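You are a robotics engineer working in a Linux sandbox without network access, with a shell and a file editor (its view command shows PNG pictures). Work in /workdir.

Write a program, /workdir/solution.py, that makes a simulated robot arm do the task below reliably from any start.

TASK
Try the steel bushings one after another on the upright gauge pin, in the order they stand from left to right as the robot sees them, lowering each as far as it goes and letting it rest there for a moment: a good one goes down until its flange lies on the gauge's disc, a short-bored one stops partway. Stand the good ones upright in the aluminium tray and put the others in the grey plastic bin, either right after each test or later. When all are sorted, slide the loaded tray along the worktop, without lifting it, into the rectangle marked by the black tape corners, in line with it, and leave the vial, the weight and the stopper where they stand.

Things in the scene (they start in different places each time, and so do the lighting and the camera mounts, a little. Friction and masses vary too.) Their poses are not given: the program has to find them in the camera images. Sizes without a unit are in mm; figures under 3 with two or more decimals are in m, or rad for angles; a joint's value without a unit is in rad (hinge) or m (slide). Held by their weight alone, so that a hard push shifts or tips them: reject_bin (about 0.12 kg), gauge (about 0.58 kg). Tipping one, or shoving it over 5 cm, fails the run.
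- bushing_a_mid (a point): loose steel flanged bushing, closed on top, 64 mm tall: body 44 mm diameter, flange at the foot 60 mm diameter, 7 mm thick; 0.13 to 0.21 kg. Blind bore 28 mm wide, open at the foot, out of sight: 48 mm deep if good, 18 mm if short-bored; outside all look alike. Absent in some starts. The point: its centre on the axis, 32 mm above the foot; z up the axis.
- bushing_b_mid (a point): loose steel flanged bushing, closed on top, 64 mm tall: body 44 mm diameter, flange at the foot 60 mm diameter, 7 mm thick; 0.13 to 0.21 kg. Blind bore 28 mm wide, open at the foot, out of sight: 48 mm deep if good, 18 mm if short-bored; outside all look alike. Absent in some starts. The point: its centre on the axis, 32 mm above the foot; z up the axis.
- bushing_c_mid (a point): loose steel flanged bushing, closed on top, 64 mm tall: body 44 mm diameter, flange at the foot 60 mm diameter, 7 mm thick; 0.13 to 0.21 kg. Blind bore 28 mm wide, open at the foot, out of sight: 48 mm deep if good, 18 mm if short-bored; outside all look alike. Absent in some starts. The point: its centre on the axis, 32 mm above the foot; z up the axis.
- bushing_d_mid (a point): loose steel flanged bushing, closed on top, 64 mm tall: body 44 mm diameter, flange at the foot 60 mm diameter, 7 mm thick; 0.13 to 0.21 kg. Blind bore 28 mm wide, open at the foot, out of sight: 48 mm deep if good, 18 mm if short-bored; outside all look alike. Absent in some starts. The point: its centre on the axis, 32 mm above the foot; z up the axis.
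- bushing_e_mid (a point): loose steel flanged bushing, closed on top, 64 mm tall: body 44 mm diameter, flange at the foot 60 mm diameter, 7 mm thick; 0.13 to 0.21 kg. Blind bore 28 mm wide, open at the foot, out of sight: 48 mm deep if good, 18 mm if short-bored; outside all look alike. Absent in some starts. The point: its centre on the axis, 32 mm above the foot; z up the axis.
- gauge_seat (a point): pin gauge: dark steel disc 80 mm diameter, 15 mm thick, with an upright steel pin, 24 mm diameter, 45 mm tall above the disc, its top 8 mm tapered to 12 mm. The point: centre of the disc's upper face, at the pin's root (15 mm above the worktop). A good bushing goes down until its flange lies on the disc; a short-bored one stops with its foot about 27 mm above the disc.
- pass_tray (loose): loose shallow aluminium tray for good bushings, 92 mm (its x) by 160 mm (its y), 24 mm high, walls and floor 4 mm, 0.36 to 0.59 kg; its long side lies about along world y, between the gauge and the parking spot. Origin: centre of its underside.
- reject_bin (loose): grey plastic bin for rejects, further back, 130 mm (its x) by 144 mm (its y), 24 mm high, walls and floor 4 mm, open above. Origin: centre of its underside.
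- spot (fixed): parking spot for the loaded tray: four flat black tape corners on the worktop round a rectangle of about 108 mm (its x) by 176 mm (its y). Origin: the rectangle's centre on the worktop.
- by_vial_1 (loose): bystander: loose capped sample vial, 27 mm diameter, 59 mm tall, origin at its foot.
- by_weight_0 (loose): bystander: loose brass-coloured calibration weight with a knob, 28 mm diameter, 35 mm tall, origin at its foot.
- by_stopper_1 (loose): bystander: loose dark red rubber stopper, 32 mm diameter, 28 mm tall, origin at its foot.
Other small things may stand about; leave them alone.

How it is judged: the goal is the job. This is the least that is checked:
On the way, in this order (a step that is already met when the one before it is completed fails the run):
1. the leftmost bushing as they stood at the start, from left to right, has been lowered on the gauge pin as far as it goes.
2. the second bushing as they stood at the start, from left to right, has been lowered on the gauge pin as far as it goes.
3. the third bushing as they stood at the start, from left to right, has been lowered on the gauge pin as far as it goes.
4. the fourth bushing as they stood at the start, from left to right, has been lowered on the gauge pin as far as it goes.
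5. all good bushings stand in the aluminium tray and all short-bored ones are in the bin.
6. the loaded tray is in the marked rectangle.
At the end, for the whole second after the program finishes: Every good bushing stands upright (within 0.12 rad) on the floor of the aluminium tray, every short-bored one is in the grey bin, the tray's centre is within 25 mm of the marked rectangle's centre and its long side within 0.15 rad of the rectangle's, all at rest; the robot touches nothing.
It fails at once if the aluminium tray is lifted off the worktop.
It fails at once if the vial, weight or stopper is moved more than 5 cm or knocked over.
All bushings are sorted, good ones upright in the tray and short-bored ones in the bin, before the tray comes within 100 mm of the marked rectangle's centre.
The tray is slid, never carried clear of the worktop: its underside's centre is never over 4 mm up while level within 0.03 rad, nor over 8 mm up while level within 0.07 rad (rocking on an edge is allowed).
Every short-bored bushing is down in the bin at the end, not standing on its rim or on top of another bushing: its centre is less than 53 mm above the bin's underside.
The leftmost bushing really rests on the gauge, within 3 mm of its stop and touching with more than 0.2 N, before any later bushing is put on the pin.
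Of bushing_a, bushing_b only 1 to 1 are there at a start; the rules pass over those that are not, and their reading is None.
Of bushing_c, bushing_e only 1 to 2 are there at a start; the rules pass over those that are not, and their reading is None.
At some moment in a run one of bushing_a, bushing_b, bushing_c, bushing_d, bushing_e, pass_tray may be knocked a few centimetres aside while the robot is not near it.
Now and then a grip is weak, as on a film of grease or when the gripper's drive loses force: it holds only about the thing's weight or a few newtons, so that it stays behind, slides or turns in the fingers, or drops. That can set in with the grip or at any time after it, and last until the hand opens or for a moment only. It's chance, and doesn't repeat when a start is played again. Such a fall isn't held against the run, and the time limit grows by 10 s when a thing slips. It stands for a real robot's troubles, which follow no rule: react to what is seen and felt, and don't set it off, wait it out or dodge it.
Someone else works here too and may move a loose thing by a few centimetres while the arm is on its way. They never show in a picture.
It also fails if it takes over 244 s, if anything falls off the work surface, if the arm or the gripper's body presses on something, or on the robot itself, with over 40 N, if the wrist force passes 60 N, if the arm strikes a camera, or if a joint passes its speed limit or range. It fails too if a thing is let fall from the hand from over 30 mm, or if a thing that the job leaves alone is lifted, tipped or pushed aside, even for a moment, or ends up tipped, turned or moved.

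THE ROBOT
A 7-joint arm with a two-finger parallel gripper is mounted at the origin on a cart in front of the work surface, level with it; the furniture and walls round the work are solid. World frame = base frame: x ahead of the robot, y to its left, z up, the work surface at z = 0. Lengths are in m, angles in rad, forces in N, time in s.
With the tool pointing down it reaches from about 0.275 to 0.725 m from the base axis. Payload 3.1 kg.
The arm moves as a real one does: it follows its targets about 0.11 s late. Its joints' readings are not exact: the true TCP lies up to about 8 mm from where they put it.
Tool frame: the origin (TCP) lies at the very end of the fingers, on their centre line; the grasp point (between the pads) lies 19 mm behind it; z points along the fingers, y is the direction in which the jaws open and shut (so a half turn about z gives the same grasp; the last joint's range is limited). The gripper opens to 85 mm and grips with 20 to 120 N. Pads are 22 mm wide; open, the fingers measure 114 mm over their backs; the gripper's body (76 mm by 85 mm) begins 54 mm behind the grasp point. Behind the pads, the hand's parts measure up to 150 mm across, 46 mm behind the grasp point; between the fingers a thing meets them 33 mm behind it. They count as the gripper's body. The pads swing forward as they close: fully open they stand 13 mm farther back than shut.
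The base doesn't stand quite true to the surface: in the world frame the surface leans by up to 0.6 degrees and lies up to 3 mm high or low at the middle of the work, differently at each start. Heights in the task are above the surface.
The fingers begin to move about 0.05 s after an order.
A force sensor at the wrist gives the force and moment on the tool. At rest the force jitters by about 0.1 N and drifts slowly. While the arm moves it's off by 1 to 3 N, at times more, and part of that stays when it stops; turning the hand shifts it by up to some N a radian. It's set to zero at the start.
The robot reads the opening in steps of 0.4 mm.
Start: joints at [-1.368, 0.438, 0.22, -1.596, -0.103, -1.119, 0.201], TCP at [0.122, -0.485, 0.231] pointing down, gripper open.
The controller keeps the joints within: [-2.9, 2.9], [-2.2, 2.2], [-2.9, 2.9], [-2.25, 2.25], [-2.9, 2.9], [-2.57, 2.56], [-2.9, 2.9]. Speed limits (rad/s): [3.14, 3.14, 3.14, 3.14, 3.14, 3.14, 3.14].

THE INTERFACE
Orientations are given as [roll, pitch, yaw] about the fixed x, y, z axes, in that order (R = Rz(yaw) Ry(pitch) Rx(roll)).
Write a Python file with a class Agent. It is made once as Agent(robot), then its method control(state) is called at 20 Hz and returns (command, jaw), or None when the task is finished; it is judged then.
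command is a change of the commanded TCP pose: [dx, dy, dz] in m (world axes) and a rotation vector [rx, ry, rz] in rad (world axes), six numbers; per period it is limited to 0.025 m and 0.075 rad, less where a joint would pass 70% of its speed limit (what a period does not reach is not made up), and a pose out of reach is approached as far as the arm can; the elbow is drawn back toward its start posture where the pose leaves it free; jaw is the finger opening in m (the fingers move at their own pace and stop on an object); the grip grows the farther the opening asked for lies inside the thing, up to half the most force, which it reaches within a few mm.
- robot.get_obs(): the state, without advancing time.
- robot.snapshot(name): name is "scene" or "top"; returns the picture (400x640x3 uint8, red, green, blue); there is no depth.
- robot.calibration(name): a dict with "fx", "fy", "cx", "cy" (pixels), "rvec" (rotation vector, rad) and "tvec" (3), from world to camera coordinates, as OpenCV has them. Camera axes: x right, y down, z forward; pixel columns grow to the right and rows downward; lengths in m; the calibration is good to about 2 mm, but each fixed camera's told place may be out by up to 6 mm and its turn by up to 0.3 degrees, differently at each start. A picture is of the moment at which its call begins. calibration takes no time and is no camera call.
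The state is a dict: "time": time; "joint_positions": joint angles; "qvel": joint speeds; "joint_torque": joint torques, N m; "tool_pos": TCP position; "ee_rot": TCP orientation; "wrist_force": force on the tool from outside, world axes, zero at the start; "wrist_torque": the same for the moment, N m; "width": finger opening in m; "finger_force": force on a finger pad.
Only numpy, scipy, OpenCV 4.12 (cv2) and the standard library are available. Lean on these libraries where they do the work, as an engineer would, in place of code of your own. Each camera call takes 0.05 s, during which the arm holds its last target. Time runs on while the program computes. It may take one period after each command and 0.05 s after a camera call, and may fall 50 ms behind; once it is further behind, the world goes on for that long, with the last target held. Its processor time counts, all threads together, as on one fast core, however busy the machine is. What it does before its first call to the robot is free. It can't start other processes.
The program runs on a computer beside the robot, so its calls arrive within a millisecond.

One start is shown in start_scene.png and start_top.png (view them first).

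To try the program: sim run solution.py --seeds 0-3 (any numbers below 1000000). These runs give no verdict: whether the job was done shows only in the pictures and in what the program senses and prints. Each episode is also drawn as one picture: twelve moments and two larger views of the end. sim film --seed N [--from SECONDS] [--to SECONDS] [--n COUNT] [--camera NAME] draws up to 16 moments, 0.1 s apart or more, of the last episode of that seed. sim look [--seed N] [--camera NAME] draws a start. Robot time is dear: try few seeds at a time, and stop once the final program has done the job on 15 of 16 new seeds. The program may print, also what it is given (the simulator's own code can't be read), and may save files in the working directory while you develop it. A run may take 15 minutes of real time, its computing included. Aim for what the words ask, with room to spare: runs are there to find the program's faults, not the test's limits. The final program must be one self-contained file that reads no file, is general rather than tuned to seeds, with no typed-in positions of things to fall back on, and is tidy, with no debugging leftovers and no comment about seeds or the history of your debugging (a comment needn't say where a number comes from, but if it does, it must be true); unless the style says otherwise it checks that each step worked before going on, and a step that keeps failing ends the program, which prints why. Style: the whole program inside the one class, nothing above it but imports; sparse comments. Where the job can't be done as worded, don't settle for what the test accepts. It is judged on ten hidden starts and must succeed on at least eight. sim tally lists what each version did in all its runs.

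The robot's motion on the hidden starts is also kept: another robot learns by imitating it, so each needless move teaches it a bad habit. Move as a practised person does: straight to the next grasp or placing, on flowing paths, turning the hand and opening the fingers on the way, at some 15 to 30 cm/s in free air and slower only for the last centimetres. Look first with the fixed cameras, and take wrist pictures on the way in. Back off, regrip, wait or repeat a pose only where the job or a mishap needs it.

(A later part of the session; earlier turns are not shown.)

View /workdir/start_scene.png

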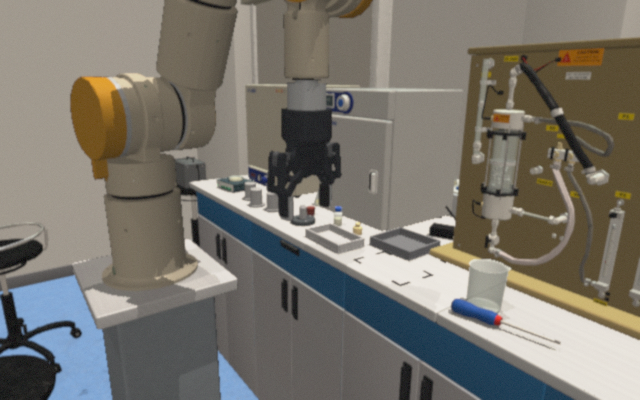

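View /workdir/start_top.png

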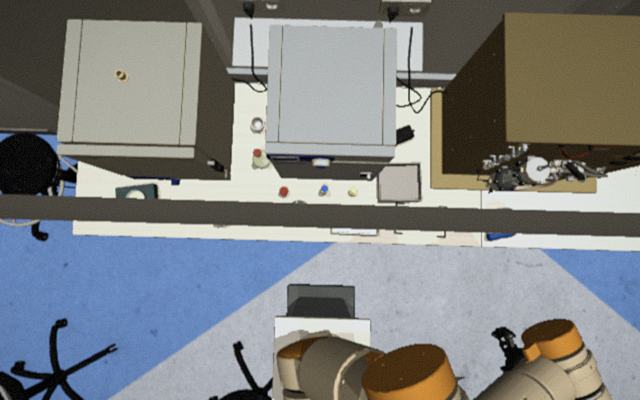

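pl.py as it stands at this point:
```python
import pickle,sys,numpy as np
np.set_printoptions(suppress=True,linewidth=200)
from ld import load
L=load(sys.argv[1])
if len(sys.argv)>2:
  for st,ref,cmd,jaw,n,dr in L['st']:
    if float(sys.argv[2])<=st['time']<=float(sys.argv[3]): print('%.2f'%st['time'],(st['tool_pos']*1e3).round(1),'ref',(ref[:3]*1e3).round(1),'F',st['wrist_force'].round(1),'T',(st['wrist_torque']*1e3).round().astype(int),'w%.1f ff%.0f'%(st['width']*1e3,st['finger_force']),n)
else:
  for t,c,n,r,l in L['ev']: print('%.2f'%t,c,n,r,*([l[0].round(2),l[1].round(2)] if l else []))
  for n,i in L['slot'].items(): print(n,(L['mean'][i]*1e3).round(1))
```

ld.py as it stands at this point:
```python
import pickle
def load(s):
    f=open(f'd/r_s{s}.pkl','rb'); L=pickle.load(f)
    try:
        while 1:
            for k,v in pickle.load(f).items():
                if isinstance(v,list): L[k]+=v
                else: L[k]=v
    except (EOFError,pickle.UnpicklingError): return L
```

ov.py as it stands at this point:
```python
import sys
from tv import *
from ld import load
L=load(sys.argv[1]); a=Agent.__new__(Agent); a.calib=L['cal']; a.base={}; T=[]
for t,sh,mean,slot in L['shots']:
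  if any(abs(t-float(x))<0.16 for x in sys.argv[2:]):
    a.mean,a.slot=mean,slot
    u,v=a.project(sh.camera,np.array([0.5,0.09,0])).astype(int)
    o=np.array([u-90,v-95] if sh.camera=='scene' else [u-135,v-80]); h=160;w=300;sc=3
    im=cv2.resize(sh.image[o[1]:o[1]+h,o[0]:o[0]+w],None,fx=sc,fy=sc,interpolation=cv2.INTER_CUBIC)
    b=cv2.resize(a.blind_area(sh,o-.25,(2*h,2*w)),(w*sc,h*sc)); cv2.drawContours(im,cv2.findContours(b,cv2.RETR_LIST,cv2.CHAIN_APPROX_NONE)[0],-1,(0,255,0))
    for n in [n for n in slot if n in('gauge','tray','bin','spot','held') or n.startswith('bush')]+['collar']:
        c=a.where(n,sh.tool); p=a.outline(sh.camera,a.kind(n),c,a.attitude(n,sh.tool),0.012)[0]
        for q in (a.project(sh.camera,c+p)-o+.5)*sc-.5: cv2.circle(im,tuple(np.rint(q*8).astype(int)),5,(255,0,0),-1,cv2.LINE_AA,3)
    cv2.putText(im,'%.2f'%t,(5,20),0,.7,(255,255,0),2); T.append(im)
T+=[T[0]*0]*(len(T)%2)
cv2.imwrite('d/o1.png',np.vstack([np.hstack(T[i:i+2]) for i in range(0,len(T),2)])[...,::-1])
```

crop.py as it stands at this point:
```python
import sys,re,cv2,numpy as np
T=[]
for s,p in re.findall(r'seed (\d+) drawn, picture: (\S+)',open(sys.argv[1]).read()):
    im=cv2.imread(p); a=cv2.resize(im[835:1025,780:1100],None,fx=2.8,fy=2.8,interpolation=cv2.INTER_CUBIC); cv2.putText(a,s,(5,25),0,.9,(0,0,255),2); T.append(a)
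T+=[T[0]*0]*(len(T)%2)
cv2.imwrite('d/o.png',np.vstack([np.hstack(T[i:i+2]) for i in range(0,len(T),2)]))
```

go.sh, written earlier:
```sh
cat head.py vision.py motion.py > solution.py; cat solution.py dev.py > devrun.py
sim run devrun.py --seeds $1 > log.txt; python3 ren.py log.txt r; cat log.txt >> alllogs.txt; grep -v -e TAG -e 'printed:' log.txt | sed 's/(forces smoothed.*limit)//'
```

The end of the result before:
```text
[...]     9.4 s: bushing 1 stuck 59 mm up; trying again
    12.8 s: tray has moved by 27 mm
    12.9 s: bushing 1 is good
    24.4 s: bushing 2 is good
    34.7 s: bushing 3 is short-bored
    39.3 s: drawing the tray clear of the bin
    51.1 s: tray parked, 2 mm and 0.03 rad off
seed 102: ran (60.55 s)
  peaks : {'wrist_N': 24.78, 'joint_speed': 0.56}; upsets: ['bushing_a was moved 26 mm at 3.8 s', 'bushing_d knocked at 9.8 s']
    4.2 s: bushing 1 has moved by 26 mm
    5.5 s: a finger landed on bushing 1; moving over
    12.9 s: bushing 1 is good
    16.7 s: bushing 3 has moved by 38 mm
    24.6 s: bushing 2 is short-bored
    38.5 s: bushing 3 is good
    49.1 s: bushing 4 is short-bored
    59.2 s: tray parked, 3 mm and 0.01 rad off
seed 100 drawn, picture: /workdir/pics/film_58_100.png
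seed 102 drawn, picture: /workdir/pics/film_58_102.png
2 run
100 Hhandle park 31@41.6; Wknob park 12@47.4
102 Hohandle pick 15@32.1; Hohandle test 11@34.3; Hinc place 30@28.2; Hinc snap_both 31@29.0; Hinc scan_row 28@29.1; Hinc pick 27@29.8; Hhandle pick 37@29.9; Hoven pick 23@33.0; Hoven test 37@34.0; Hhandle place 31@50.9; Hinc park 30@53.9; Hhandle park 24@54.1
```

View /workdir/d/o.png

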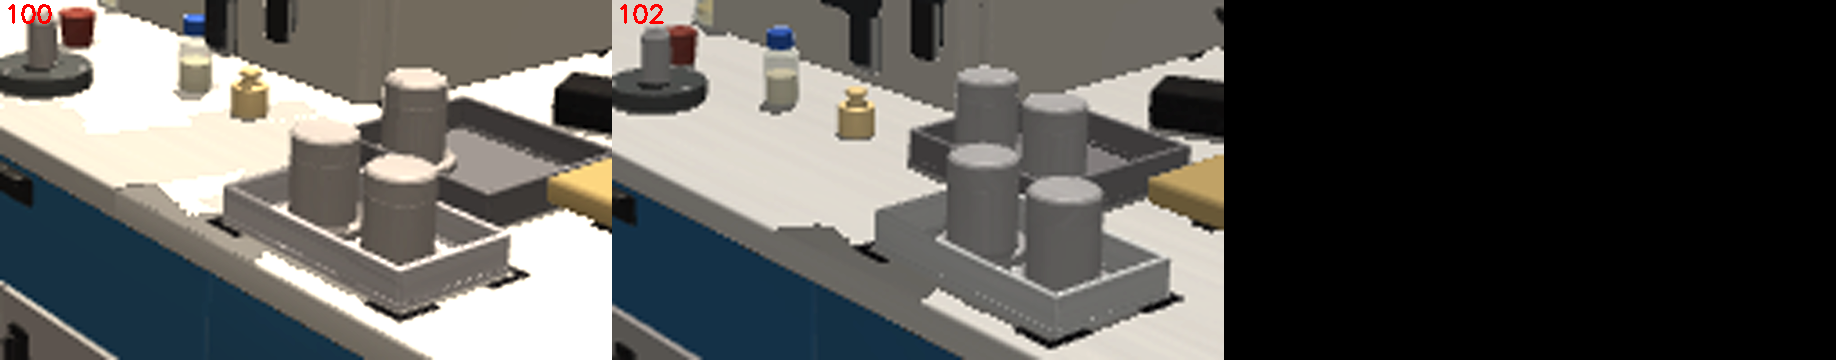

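```bash
cd /workdir; python3 pl.py 100 8.2 11.3 | awk 'NR%2==0' ; python3 - <<'E'
from ld import load
import numpy as np
np.set_printoptions(suppress=True,precision=1,linewidth=200)
L=load(100)
for t,sh,m,sl in L['shots']:
    if t<25 and 'gauge' in sl and sh.camera=='scene': print('%.1f'%t,*[(n,m[sl[n]][:3]*1e3) for n in('gauge','held','arm','worktop')])
E
python3 pl.py 100 | awk '$1>6 && $1<13'; python3 pl.py 100 41.5 44.5 | awk 'NR%3==0'; python3 ov.py 100 8.2 6.7
```

View /workdir/d/o1.png

```text
8.25 [494.4  88.3 126.8] ref [492.   65.9 117. ] F [-0.3 -1.3 -0.3] T [209 340 -39] w42.2 ff61 sort/test/track/search
8.40 [495.1  70.1 125.1] ref [491.9  65.7 111.1] F [ 0.3 -1.8  0.3] T [118 304 -52] w42.2 ff61 sort/test/lower
8.50 [495.3  67.8 117.2] ref [491.7  65.8 105.3] F [ 1.  -0.3 -1.6] T [310 291   8] w42.2 ff61 sort/test/lower
8.60 [492.4  64.6 107.6] ref [491.4  66.  100. ] F [-0.3  0.2 -2.3] T [336 350  -6] w42.2 ff61 sort/test/lower
8.70 [490.7  64.2 100.4] ref [491.3  66.   95.7] F [ 0.4 -0.1 -2. ] T [327 358 -11] w42.2 ff61 sort/test/lower
8.80 [490.4  64.8  95.9] ref [491.3  66.   92.5] F [ 0.2 -0.1 -2.1] T [344 348   0] w42.2 ff61 sort/test/lower
8.90 [489.5  64.7  92.6] ref [491.3  66.   89.5] F [-0.1  0.2 -1.4] T [335 336   3] w42.2 ff61 sort/test/lower
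9.00 [489.8  65.   90.5] ref [491.3  66.   91.2] F [1.8 1.7 6.9] T [ 460 -507  170] w42.2 ff62 sort/test/lower
9.10 [489.4  65.2  89.5] ref [491.3  66.   91. ] F [-0.9 -0.2 -1.7] T [322 377 -22] w42.2 ff61 sort/test/rest
9.20 [490.1  65.6  90.3] ref [491.3  66.   90.8] F [-0.2 -0.  -1.6] T [338 350 -11] w42.2 ff61 sort/test/rest
9.30 [490.4  65.3  90.5] ref [491.3  66.   90.8] F [-0.  -0.1 -1.8] T [318 328  -3] w42.2 ff61 sort/test/snap_both/snap/snap
9.50 [490.3  65.2  90.3] ref [491.3  66.   92.2] F [-0.2  0.3 -1.7] T [329 342   1] w42.2 ff61 sort/test/back_up/arrive
9.60 [490.5  65.5  90.6] ref [491.3  66.   95.5] F [ 0.2 -0.1 -1.5] T [317 341  -6] w42.2 ff61 sort/test/back_up/arrive/wait
9.70 [490.2  65.7  90.8] ref [491.3  66.   98.4] F [ 0.5  0.2 -2. ] T [381 326  11] w42.2 ff61 sort/test/back_up/arrive/wait
9.80 [489.7  63.9  94.3] ref [491.3  66.   99.3] F [-0.2  0.1 -1.6] T [275 320 -21] w42.2 ff61 sort/test/back_up/arrive/wait
9.90 [490.7  64.8  97.7] ref [491.5  66.1  99.3] F [-0.3  0.  -1.3] T [301 302   3] w42.2 ff61 sort/test/lower
10.00 [490.6  66.3  98.1] ref [492.9  66.9  99. ] F [-0.1  0.1 -1.7] T [347 343  10] w42.2 ff61 sort/test/lower
10.10 [491.5  66.8  99.1] ref [495.5  68.5  97.6] F [-0.7 -0.1 -1.7] T [312 354 -15] w42.2 ff61 sort/test/lower
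10.20 [495.   68.5 100.6] ref [497.1  69.5  94.9] F [-1.   0.3 -1.3] T [290 325  -7] w42.2 ff61 sort/test/lower
10.30 [497.6  69.9  98.6] ref [497.4  69.7  91.8] F [ 0.3  1.  -2.1] T [385 280  29] w42.2 ff61 sort/test/lower
10.40 [496.2  67.7  93.7] ref [497.4  69.7  88.8] F [-1.   0.  -1.4] T [291 369 -19] w42.2 ff61 sort/test/lower
10.50 [495.9  67.9  89.4] ref [497.4  69.7  85.8] F [ 0.2 -0.5 -1.8] T [337 333   3] w42.2 ff61 sort/test/lower
10.60 [496.2  68.7  86.4] ref [497.4  69.7  82.8] F [-0.2 -0.  -1.1] T [325 335  -4] w42.2 ff61 sort/test/lower
10.70 [497.1  69.7  83.9] ref [497.4  69.7  80.1] F [-0.3 -0.  -1.7] T [322 328  -3] w42.2 ff61 sort/test/lower
10.80 [497.   69.5  81.2] ref [497.1  69.6  77.7] F [-1.1  0.1 -1.3] T [297 583 -57] w42.2 ff61 sort/test/lower
10.90 [496.9  69.5  78.7] ref [497.1  69.6  75.7] F [-1.3  0.2 -1.3] T [286 561 -62] w42.2 ff61 sort/test/lower
11.00 [496.9  69.5  76.7] ref [497.1  69.6  73.7] F [-1.3 -0.1 -1.1] T [252 601 -75] w42.2 ff61 sort/test/lower
11.10 [497.3  69.7  74.9] ref [497.1  69.6  71.7] F [-1.2 -0.1 -0.8] T [242 586 -85] w42.2 ff61 sort/test/lower
11.20 [497.3  69.7  73. ] ref [497.1  69.6  69.5] F [-1.2  0.2 -1. ] T [234 583 -76] w42.2 ff61 sort/test/lower
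11.30 [497.3  69.8  70.9] ref [497.1  69.6  66.6] F [-1.3  0.2 -1.2] T [245 565 -71] w42.2 ff61 sort/test/lower
4.0 ('gauge', array([487.2,  72. ])) ('held', array([0., 0., 0.])) ('arm', array([1.1, 0.2, 0. ])) ('worktop', array([ 0.8, -0.6, -2.8]))
4.6 ('gauge', array([487.1,  72. ])) ('held', array([0., 0., 0.])) ('arm', array([1.1, 0.2, 0. ])) ('worktop', array([ 0.8, -0.7, -3. ]))
6.7 ('gauge', array([487.5,  72.1])) ('held', array([  0. ,   7.2, -31. ])) ('arm', array([ 0.9,  1.2, -0.6])) ('worktop', array([ 1.1, -0.8, -3.2]))
8.3 ('gauge', array([487.4,  72.1])) ('held', array([  0. ,   7.5, -29.5])) ('arm', array([ 0.9,  1.1, -1.2])) ('worktop', array([ 1.3, -0.8, -2.8]))
9.4 ('gauge', array([488.3,  72. ])) ('held', array([  0. ,   6. , -29.4])) ('arm', array([ 1.5,  1.7, -1.2])) ('worktop', array([ 1.4, -1.2, -3. ]))
12.7 ('gauge', array([493.5,  76.1])) ('held', array([  0. ,   6.8, -29.4])) ('arm', array([ 1.3,  1.6, -1.2])) ('worktop', array([ 1.3, -1.2, -2.9]))
13.4 ('gauge', array([493.7,  76.8])) ('held', array([  0. ,   6.9, -29.6])) ('arm', array([ 1.1,  1.6, -1.5])) ('worktop', array([ 1.4, -1.4, -3.9]))
14.2 ('gauge', array([493.5,  76.8])) ('held', array([  0. ,   7.3, -29.4])) ('arm', array([ 1.1,  1.2, -1.6])) ('worktop', array([ 1.4, -1.4, -3.7]))
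16.2 ('gauge', array([493.7,  76.6])) ('held', array([ -0. ,   6.9, -29.8])) ('arm', array([ 1.1,  1.3, -1.2])) ('worktop', array([ 1.3, -1.4, -3.2]))
17.6 ('gauge', array([493.7,  76.6])) ('held', array([ -0. ,   6.9, -29.8])) ('arm', array([ 1.1,  1.3, -1.2])) ('worktop', array([ 1.3, -1.4, -3.3]))
18.2 ('gauge', array([493.7,  76.6])) ('held', array([ -0. ,   6.9, -29.8])) ('arm', array([ 1.1,  1.3, -1.2])) ('worktop', array([ 1.3, -1.4, -3.3]))
20.3 ('gauge', array([493.7,  76.6])) ('held', array([ -0. ,   6.9, -28. ])) ('arm', array([ 1.2,  1.3, -1.2])) ('worktop', array([ 1.3, -1.2, -3.4]))
21.2 ('gauge', array([493.6,  76.6])) ('held', array([ -0. ,   6.8, -27.9])) ('arm', array([ 1.1,  1.3, -1.2])) ('worktop', array([ 1.3, -1.2, -3.5]))
24.1 ('gauge', array([492.7,  75.7])) ('held', array([  0.1,   6.4, -28. ])) ('arm', array([ 1.1,  1.1, -1. ])) ('worktop', array([ 1.4, -1. , -3.1]))
24.9 ('gauge', array([493.4,  75.9])) ('held', array([  0. ,   6.7, -28.2])) ('arm', array([ 1.5,  1.1, -0.8])) ('worktop', array([ 1.3, -1.1, -2.9]))
6.70 scene collar True [0.14 0.8  0.  ] [0.42 0.46 0.89]
6.70 scene held True [-0.06 -0.22  0.  ] [0.59 0.51 0.89]
8.30 scene collar True [-0.22 -0.21  0.  ] [0.69 0.44 0.89]
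8.30 scene held True [ 0.87 -0.1   0.  ] [0.6  0.52 0.89]
8.35 scene gauge True [ 0.08 -0.07  0.  ] [2.61 0.86 0.89]
9.45 scene collar True [ 0.09 -0.1   0.  ] [0.38 0.36 0.89]
9.45 scene held True [-0.68 -0.16  0.  ] [0.44 0.44 0.89]
12.65 scene collar True [ 0.06 -0.03  0.  ] [0.34 0.33 0.89]
12.65 scene held True [-0.18  0.08  0.  ] [0.42 0.43 0.89]
12.80 scene tray True [ 0.34  0.06 -0.  ] [2.89 1.14 0.06]
12.80 top tray True [-0.5  -0.27  0.  ] [0.99 0.85 0.02]
41.65 [ 516.5 -157.   103.3] ref [ 512.7 -158.6   90.5] F [ 0.2 -1.   1.2] T [147 168  -6] w82.0 ff0 park/draw_tray/pick/lower
41.80 [ 513.1 -158.3   90.4] ref [ 511.4 -158.8   77.4] F [ 0.4 -1.  -0.3] T [242 267  -4] w82.0 ff0 park/draw_tray/pick/lower
41.95 [ 509.9 -160.2   76. ] ref [ 511.1 -158.8   65.5] F [ 0.1 -0.2 -0.3] T [234 248  -3] w82.0 ff0 park/draw_tray/pick/lower
42.10 [ 509.  -160.7   63.8] ref [ 511.1 -158.8   56.9] F [-0.1 -0.3  0.2] T [242 252   5] w82.0 ff0 park/draw_tray/pick/lower
42.25 [ 510.  -160.5   56.2] ref [ 511.1 -158.8   47.1] F [0.2 0.1 0.7] T [227 236  -5] w82.0 ff0 park/draw_tray/pick/lower
42.40 [ 510.4 -159.9   47.1] ref [ 511.1 -158.8   37.7] F [-0.1  0.2  0.9] T [232 233  -3] w82.0 ff0 park/draw_tray/pick/lower
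42.55 [ 509.7 -159.6   37.3] ref [ 511.1 -158.8   34.7] F [-0.3  0.3  0.2] T [241 253  -3] w82.0 ff0 park/draw_tray/pick/wait
42.70 [ 510.3 -159.5   35. ] ref [ 511.1 -158.8   34.6] F [-0.  -0.3  0.2] T [246 234   2] w69.7 ff0 park/draw_tray/pick/wait
42.85 [ 510.7 -159.3   34.7] ref [ 511.1 -158.8   34.6] F [1.8 0.2 0.6] T [230 110  30] w47.5 ff0 park/draw_tray/pick/wait
43.00 [ 511.1 -159.6   34.9] ref [ 511.1 -158.8   34.7] F [-1.3  2.2 10.1] T [140 -40  23] w42.2 ff62 park/draw_tray/arrive
43.15 [ 511.2 -159.7   34.8] ref [ 510.1 -158.8   36.3] F [-1.6  2.6 13.7] T [  85 -202   36] w42.2 ff63 park/draw_tray/arrive
43.30 [ 509.2 -159.5   34.9] ref [ 504.  -158.6   38.5] F [0.5 0.1 0.4] T [248  74  11] w42.2 ff61 park/draw_tray/arrive
43.45 [ 502.3 -159.9   37.2] ref [ 495.  -158.1   38.8] F [ 0.7  0.1 -2.1] T [385  80  40] w42.2 ff61 park/draw_tray/arrive
43.60 [ 494.  -160.7   39. ] ref [ 486.  -157.6   38.8] F [ 1.1 -0.4 -2.1] T [288 149  31] w42.2 ff61 park/draw_tray/arrive
43.75 [ 485.8 -159.    39.4] ref [ 478.3 -157.1   38.8] F [ 0.6 -0.2 -1.5] T [330 125  46] w42.2 ff61 park/draw_tray/arrive/wait
43.90 [ 478.1 -157.6   39.5] ref [ 475.5 -156.9   38.8] F [ 0.5 -0.5 -1.5] T [317 191  20] w42.2 ff61 park/draw_tray/arrive/wait
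44.05 [ 475.7 -157.    39.6] ref [ 475.5 -156.9   38.8] F [ 0.6 -0.2 -1.9] T [297 186  19] w42.2 ff61 park/draw_tray/lower
44.20 [ 475.7 -157.    39.6] ref [ 476.9 -157.    38.1] F [ 0.5  0.  -1.6] T [277 232  15] w42.2 ff61 park/draw_tray/lower
44.35 [ 475.7 -157.    39.6] ref [ 478.3 -157.1   35.8] F [ 0.4 -0.  -1.4] T [277 241  10] w42.2 ff61 park/draw_tray/lower
44.50 [ 478.4 -156.4   38.7] ref [ 478.4 -157.1   32.8] F [ 0.1 -0.2 -1.7] T [311 319   3] w42.2 ff61 park/draw_tray/lower
```

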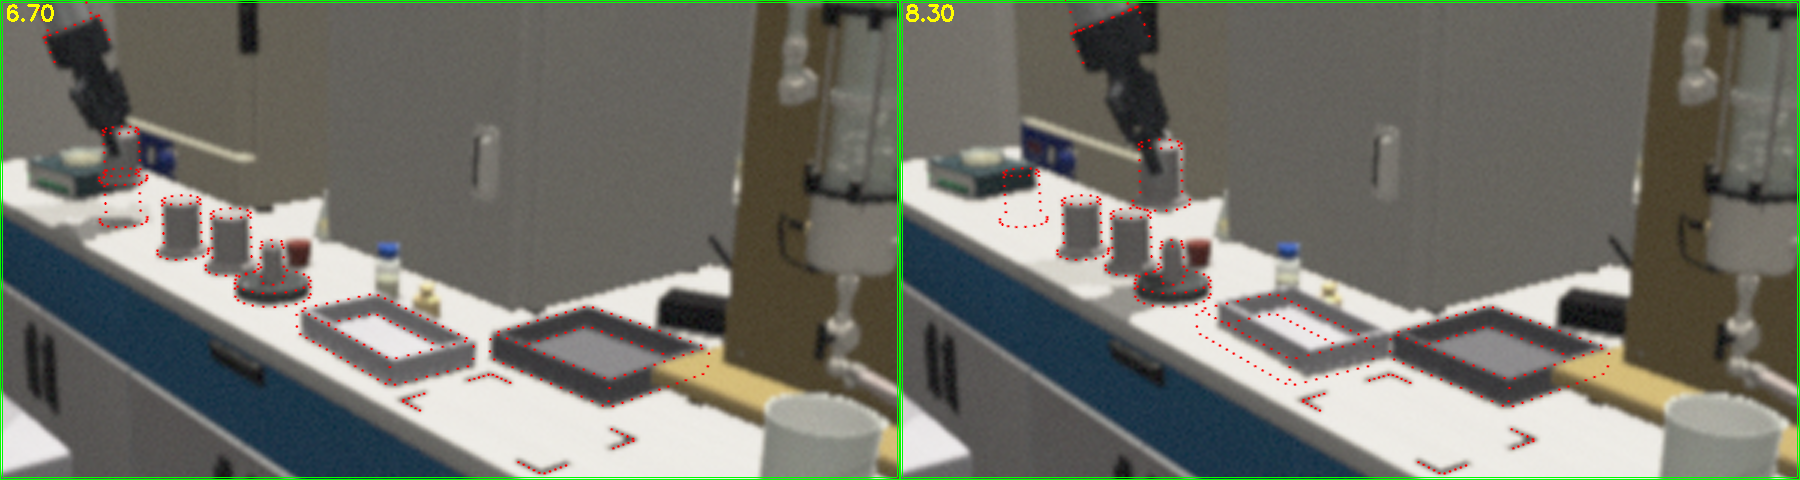

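```bash
cd /workdir; cat head.py vision.py motion.py > solution.py; awk 'length>120{print FILENAME": "FNR}' solution.py; sim run solution.py --seeds 104-107 > f2.txt; sed 's/(forces smoothed.*limit)//' f2.txt; python3 crop.py f2.txt
```

View /workdir/d/o.png

```text
seed 104: ran (61.98 s, 0.07 s of it while the program computed)
  peaks : {'wrist_N': 28.32, 'joint_speed': 0.56}; upsets: ['bushing_b knocked at 29.5 s']
  printed:
    10.6 s: bushing 1 is short-bored
    23.9 s: bushing 2 is short-bored
    37.2 s: bushing 3 is good
    46.9 s: bushing 1 has moved by 48 mm
    46.9 s: bushing 2 has moved by 22 mm
    47.0 s: bushing 4 is short-bored
    50.8 s: bushing 4 caught 12 mm up in the bin; trying again
    52.1 s: bushing 4 caught 11 mm up in the bin; trying again
    60.7 s: tray parked, 5 mm and 0.01 rad off
seed 105: ran (47.35 s)
  peaks : {'wrist_N': 21.75, 'joint_speed': 0.59}; upsets: ['gauge was moved 29 mm at 3.2 s', 'bushing_c knocked at 29.1 s']
  printed:
    8.3 s: gauge has moved by 28 mm
    10.7 s: bushing 1 is short-bored
    23.6 s: bushing 2 is short-bored
    36.9 s: bushing 3 is good
    46.0 s: tray parked, 6 mm and 0.00 rad off
seed 106: ran (48.37 s, 0.07 s of it while the program computed)
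  peaks : {'wrist_N': 22.71, 'joint_speed': 0.56}; upsets: ['bushing_d knocked at 39.2 s']
  printed:
    10.6 s: bushing 1 is short-bored
    24.0 s: bushing 2 is good
    31.0 s: trouble with bushing 3: it slipped out of the fingers
    37.2 s: bushing 3 is short-bored
    47.1 s: tray parked, 6 mm and 0.01 rad off
seed 107: ran (47.16 s, 0.06 s of it while the program computed)
  peaks : {'wrist_N': 22.16, 'joint_speed': 0.58}
  printed:
    11.6 s: bushing 1 is good
    23.1 s: bushing 2 is short-bored
    36.7 s: bushing 3 is good
    45.9 s: tray parked, 3 mm and 0.00 rad off
seed 104 drawn, picture: /workdir/pics/film_62_104.png
seed 105 drawn, picture: /workdir/pics/film_62_105.png
seed 106 drawn, picture: /workdir/pics/film_62_106.png
seed 107 drawn, picture: /workdir/pics/film_62_107.png
4 run
```

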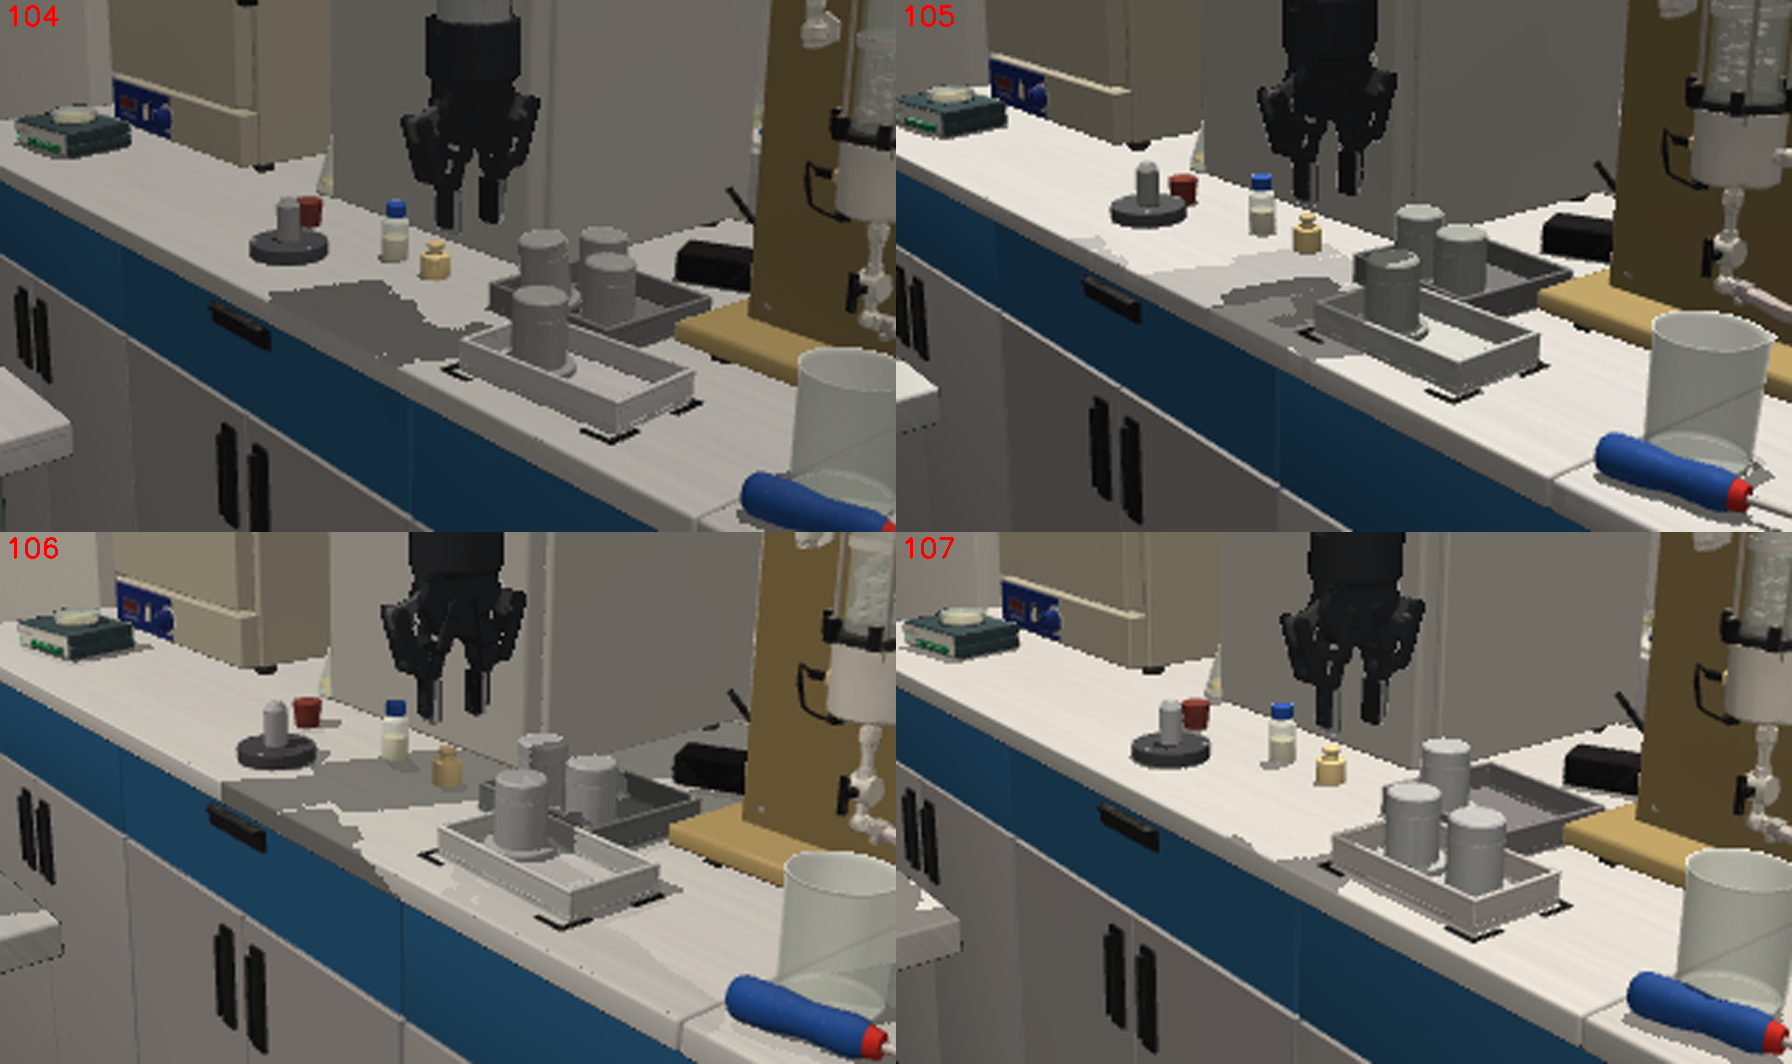

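```bash
cd /workdir; sim run solution.py --seeds 108-113 > f3.txt; sed 's/(forces smoothed.*limit)//' f3.txt; python3 crop.py f3.txt
```

View /workdir/d/o.png

```text
seed 108: ran (42.42 s, 0.07 s of it while the program computed)
  peaks : {'wrist_N': 47.93, 'joint_speed': 0.58}; upsets: ['gauge was moved 27 mm at 2.7 s']
  printed:
    8.2 s: gauge has moved by 25 mm
    10.7 s: bushing 1 is short-bored
    24.2 s: bushing 2 is good
    34.0 s: bushing 3 is short-bored
    40.1 s: bin has moved by 9 mm
    Stopped: no room for the fingers behind the tray
seed 109: ran (47.47 s, 0.07 s of it while the program computed)
  peaks : {'wrist_N': 28.62, 'joint_speed': 0.58}
  printed:
    10.6 s: bushing 1 is short-bored
    23.7 s: bushing 2 is short-bored
    36.8 s: bushing 3 is good
    46.2 s: tray parked, 5 mm and 0.00 rad off
seed 110: ran (66.26 s, 0.06 s of it while the program computed)
  peaks : {'wrist_N': 26.01, 'joint_speed': 0.6}; upsets: ['bushing_d knocked at 42.4 s']
  printed:
    11.6 s: bushing 1 is good
    22.7 s: bushing 2 is short-bored
    36.0 s: bushing 3 is good
    44.6 s: trouble with bushing 4: the grip is giving way
    48.1 s: trouble with bushing 4: it slipped out of the fingers
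    54.3 s: bushing 4 is short-bored
    65.0 s: tray parked, 3 mm and 0.02 rad off
seed 111: ran (47.46 s, 0.06 s of it while the program computed)
  peaks : {'wrist_N': 22.7, 'joint_speed': 0.58}; upsets: ['bushing_b knocked at 16.1 s']
  printed:
    10.4 s: bushing 1 is short-bored
    23.9 s: bushing 2 is good
    33.9 s: bushing 1 has moved by 66 mm
    34.0 s: bushing 3 is short-bored
    46.2 s: tray parked, 1 mm and 0.00 rad off
seed 112: ran (60.22 s, 0.07 s of it while the program computed)
  peaks : {'wrist_N': 25.81, 'joint_speed': 0.59}; upsets: ['bushing_b knocked at 46.7 s']
  printed:
    10.5 s: bushing 1 is short-bored
    23.8 s: bushing 2 is short-bored
    37.2 s: bushing 3 is good
    47.1 s: bushing 1 has moved by 19 mm
    47.3 s: bushing 4 is short-bored
    54.2 s: tray has moved by 18 mm
    58.9 s: tray parked, 4 mm and 0.01 rad off
seed 113: ran (62.8 s)
  peaks : {'wrist_N': 21.71, 'joint_speed': 0.59}
  printed:
    10.6 s: bushing 1 is short-bored
    23.9 s: bushing 2 is short-bored
    37.3 s: bushing 3 is good
    44.2 s: trouble with bushing 4: it slipped out of the fingers
    50.5 s: bushing 4 is short-bored
    57.4 s: bin has moved by 10 mm
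    61.5 s: tray parked, 3 mm and 0.01 rad off
seed 108 drawn, picture: /workdir/pics/film_68_108.png
seed 109 drawn, picture: /workdir/pics/film_68_109.png
seed 110 drawn, picture: /workdir/pics/film_68_110.png
seed 111 drawn, picture: /workdir/pics/film_68_111.png
seed 112 drawn, picture: /workdir/pics/film_68_112.png
seed 113 drawn, picture: /workdir/pics/film_68_113.png
6 run
```

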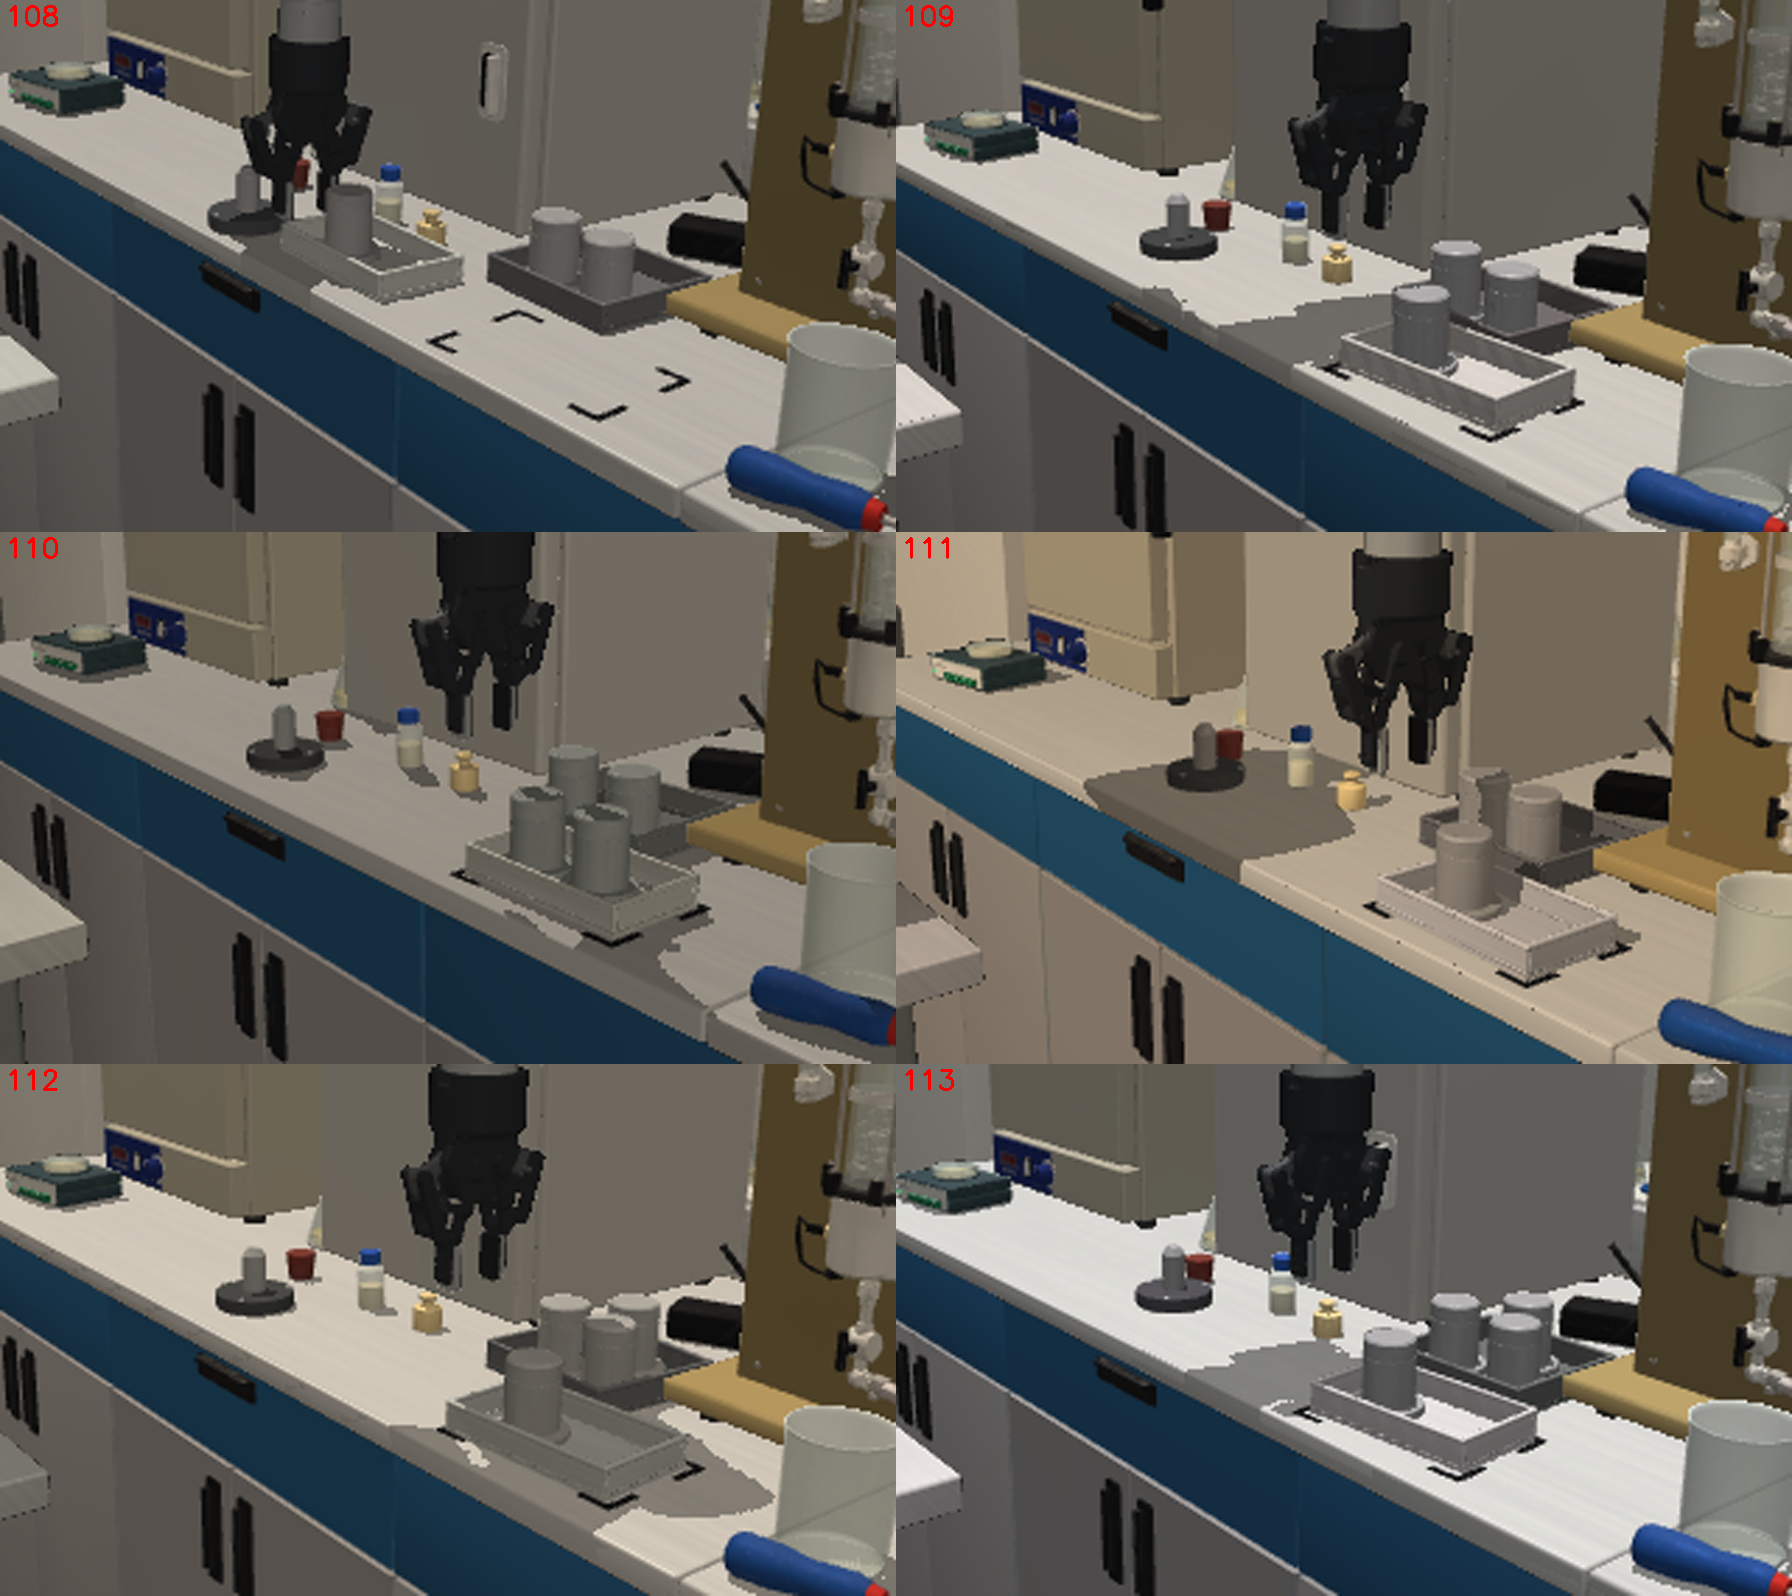

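```bash
cd /workdir; bash go.sh 108,112; python3 pl.py 108 | tail -22; python3 pl.py 108 40 43; python3 ov.py 108 40.0; python3 pl.py 112 | grep -e tray -e '^[a-z]'
```

View /workdir/d/o1.png

```text
seed 108: ran (42.35 s)
  peaks : {'wrist_N': 47.6, 'joint_speed': 0.58}; upsets: ['gauge was moved 27 mm at 2.7 s']
    8.2 s: gauge has moved by 26 mm
    10.7 s: bushing 1 is short-bored
    24.2 s: bushing 2 is good
    33.9 s: bushing 3 is short-bored
    Stopped: no room for the fingers behind the tray
seed 112: ran (60.1 s)
  peaks : {'wrist_N': 23.6, 'joint_speed': 0.59}; upsets: ['bushing_b knocked at 46.7 s']
    10.6 s: bushing 1 is short-bored
    23.8 s: bushing 2 is short-bored
    37.2 s: bushing 3 is good
    47.1 s: bushing 1 has moved by 18 mm
    47.2 s: bushing 4 is short-bored
    54.1 s: tray has moved by 12 mm
    58.8 s: tray parked, 3 mm and 0.01 rad off
seed 108 drawn, picture: /workdir/pics/film_70_108.png
seed 112 drawn, picture: /workdir/pics/film_70_112.png
2 run
34.30 scene held True [-0.02 -0.01  0.  ] [0.36 0.37 0.89]
36.00 scene collar True [-0.28  0.45  0.  ] [0.38 0.37 0.89]
36.00 scene held True [-0.56 -0.19  0.  ] [0.45 0.48 0.89]
36.05 scene bin True [ 0.3  -0.21  0.01] [3.06 1.2  0.06]
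39.90 scene collar True [-0.3  -0.08  0.  ] [0.31 0.3  0.89]
39.95 scene tray True [0.15 0.5  0.01] [2.89 1.11 0.06]
39.95 top tray True [-0.89 -0.58  0.01] [1.   0.87 0.02]
40.05 scene bin True [-0.63  0.05  0.01] [3.07 1.21 0.06]
40.05 top bin True [-0.57  1.41  0.02] [0.87 0.92 0.02]
scene [-1.  -1.  -2.1 -1.1  0.2  0.8]
top [-0.3 -0.8  0.9  1.2 -1.   1.4]
worktop [0.6 0.6 2. ]
arm [ 1.6  3.6 -3.6  6.1 12.  -4.8  0.1 -3.  -1.5]
held [  0.2   9.2 -29.1]
before [ 587.8 -233.1    0. ]
bin [ 614.  -264.8  -68.3]
tray [ 476.8 -107.3  -36.7]
gauge [458.7  65.1]
spot [ 475.7 -350.    67.2]
bushing 1 [ 587.8 -233.1]
bushing 2 [478.2 -74.2]
bushing 3 [ 584.4 -297.1]
40.00 [477.8 -12.3 105.5] ref [476.2 -10.8  92.4] F [-0.8 -0.3  0.6] T [-26  22  -2] w40.1 ff0 park/track/search
40.05 [478.7 -10.7 103. ] ref [476.2 -10.9  89.5] F [-0.1 -0.3  1.2] T [-24 -42   0] w40.1 ff0 park/push/lower
40.10 [477.9  -8.5  98.4] ref [476.2 -10.9  86.4] F [ 0.   1.  -0.7] T [57 10 -2] w40.1 ff0 park/push/lower
40.15 [476.8  -7.8  93.9] ref [476.2 -10.9  82.7] F [-0.8  1.  -0.5] T [51 30 -5] w40.1 ff0 park/push/lower
40.20 [476.2  -8.4  89.7] ref [476.3 -10.9  78.2] F [ 0.4 -0.3 -0.5] T [22 16  3] w40.1 ff0 park/push/lower
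40.25 [475.9  -9.4  85.9] ref [476.3 -10.9  72.7] F [-0.1 -0.5 -0.2] T [ 2 19  2] w40.1 ff0 park/push/lower
40.30 [476.  -10.3  81.9] ref [476.3 -11.   66.4] F [-0.6 -0.5  0.8] T [-11   8  -1] w40.1 ff0 park/push/lower
40.35 [476.2 -10.9  77.4] ref [476.3 -11.   59.6] F [-0.1 -0.2  1.1] T [-1  5 -7] w40.1 ff0 park/push/lower
40.40 [476.4 -11.3  72. ] ref [476.3 -11.   52.8] F [ 0.4 -0.3  0.5] T [-9 -2 -1] w40.1 ff0 park/push/lower
40.45 [476.3 -11.5  65.6] ref [476.3 -11.   46.6] F [ 0.4 -1.  -0.3] T [  7 -10   3] w40.1 ff0 park/push/lower
40.50 [476.  -11.6  58.6] ref [476.3 -11.   41.2] F [ 0.8 -1.  -0.2] T [ 2  4 -9] w40.1 ff0 park/push/lower
40.55 [475.5 -11.6  51.8] ref [476.3 -11.   36.7] F [ 0.8 -0.8 -0.5] T [-3  0 -5] w40.1 ff0 park/push/lower
40.60 [475.2 -11.7  45.5] ref [476.3 -11.   33. ] F [-0.1 -1.1  0.1] T [ 4  5 11] w40.1 ff0 park/push/lower
40.65 [475.  -11.7  40. ] ref [476.3 -11.   29.9] F [-0.1  0.1 -0.3] T [ 2 11  2] w40.1 ff0 park/push/lower
40.70 [475.  -11.7  35.6] ref [476.3 -11.   27.1] F [-0.1  0.6  0.1] T [ 8 16  5] w40.1 ff0 park/push/lower
40.75 [475.2 -11.7  32.2] ref [476.3 -11.   24.4] F [ 0.2 -0.1  0.4] T [ 8  5 -6] w40.1 ff0 park/push/lower
40.80 [475.6 -11.7  29.6] ref [476.3 -11.   21.7] F [ 0.  -0.2  0.1] T [ 5 10 -1] w40.1 ff0 park/push/lower
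40.85 [476.1 -11.7  27.3] ref [476.3 -11.   19.3] F [-0.2  0.3 -0.2] T [ 7 -6 -1] w40.1 ff0 park/push/lower
40.90 [476.5 -11.6  25. ] ref [476.3 -11.   17.3] F [-0.   0.1  0.4] T [-3 -6  2] w40.1 ff0 park/push/lower
40.95 [476.7 -11.7  23. ] ref [476.3 -11.   26. ] F [-4.3  2.8 31.2] T [320 650 -21] w40.1 ff12 park/push/lower
41.00 [477.4 -12.1  22.6] ref [476.3 -11.   26. ] F [-6.7  4.7 48.8] T [ 642 1260 -131] w40.1 ff19 park/push/lower
41.05 [477.5 -12.2  22.6] ref [476.3 -11.   26. ] F [-7.4  5.5 47.4] T [ 689 1359 -118] w40.1 ff19 
1.90 scene tray True [0.59 0.   0.  ] [14.69  5.49  0.1 ]
2.10 top tray True [1.57 1.86 0.01] [1.16 0.93 0.02]
37.15 scene tray True [ 0.14  0.18 -0.01] [2.95 1.15 0.06]
37.15 top tray True [0.23 1.41 0.01] [0.98 0.79 0.02]
38.70 scene tray True [ 0.04  0.06 -0.01] [2.95 1.15 0.06]
54.15 scene tray True [ 0.02 -0.29 -0.01] [2.95 1.15 0.06]
54.15 top tray True [ 0.31 -0.64  0.01] [0.97 0.82 0.02]
57.90 scene tray True [-0.54 -0.06  0.01] [4.34 1.85 0.1 ]
scene [-2.1  1.  -5.5  0.6  1.1  1.7]
top [-0.  -2.5 -1.5 -3.4 -0.9  2.2]
worktop [-1.1  4.2 -3.7]
arm [-0.8  4.1 -0.4 -0.6  9.6 -3.5 -1.6 -1.  -0.7]
held [  0.1   8.2 -28.4]
before [ 474.8 -127.9    3.9]
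bin [ 611.2 -259.4  -83.9]
tray [ 484.1 -349.7   57.9]
gauge [482.5  90.6]
spot [ 485.1 -352.6   51.3]
bushing 1 [ 591.8 -236.8]
bushing 2 [ 584.7 -294.2]
bushing 3 [ 485.4 -317.1]
bushing 4 [ 642.5 -271.9]
```

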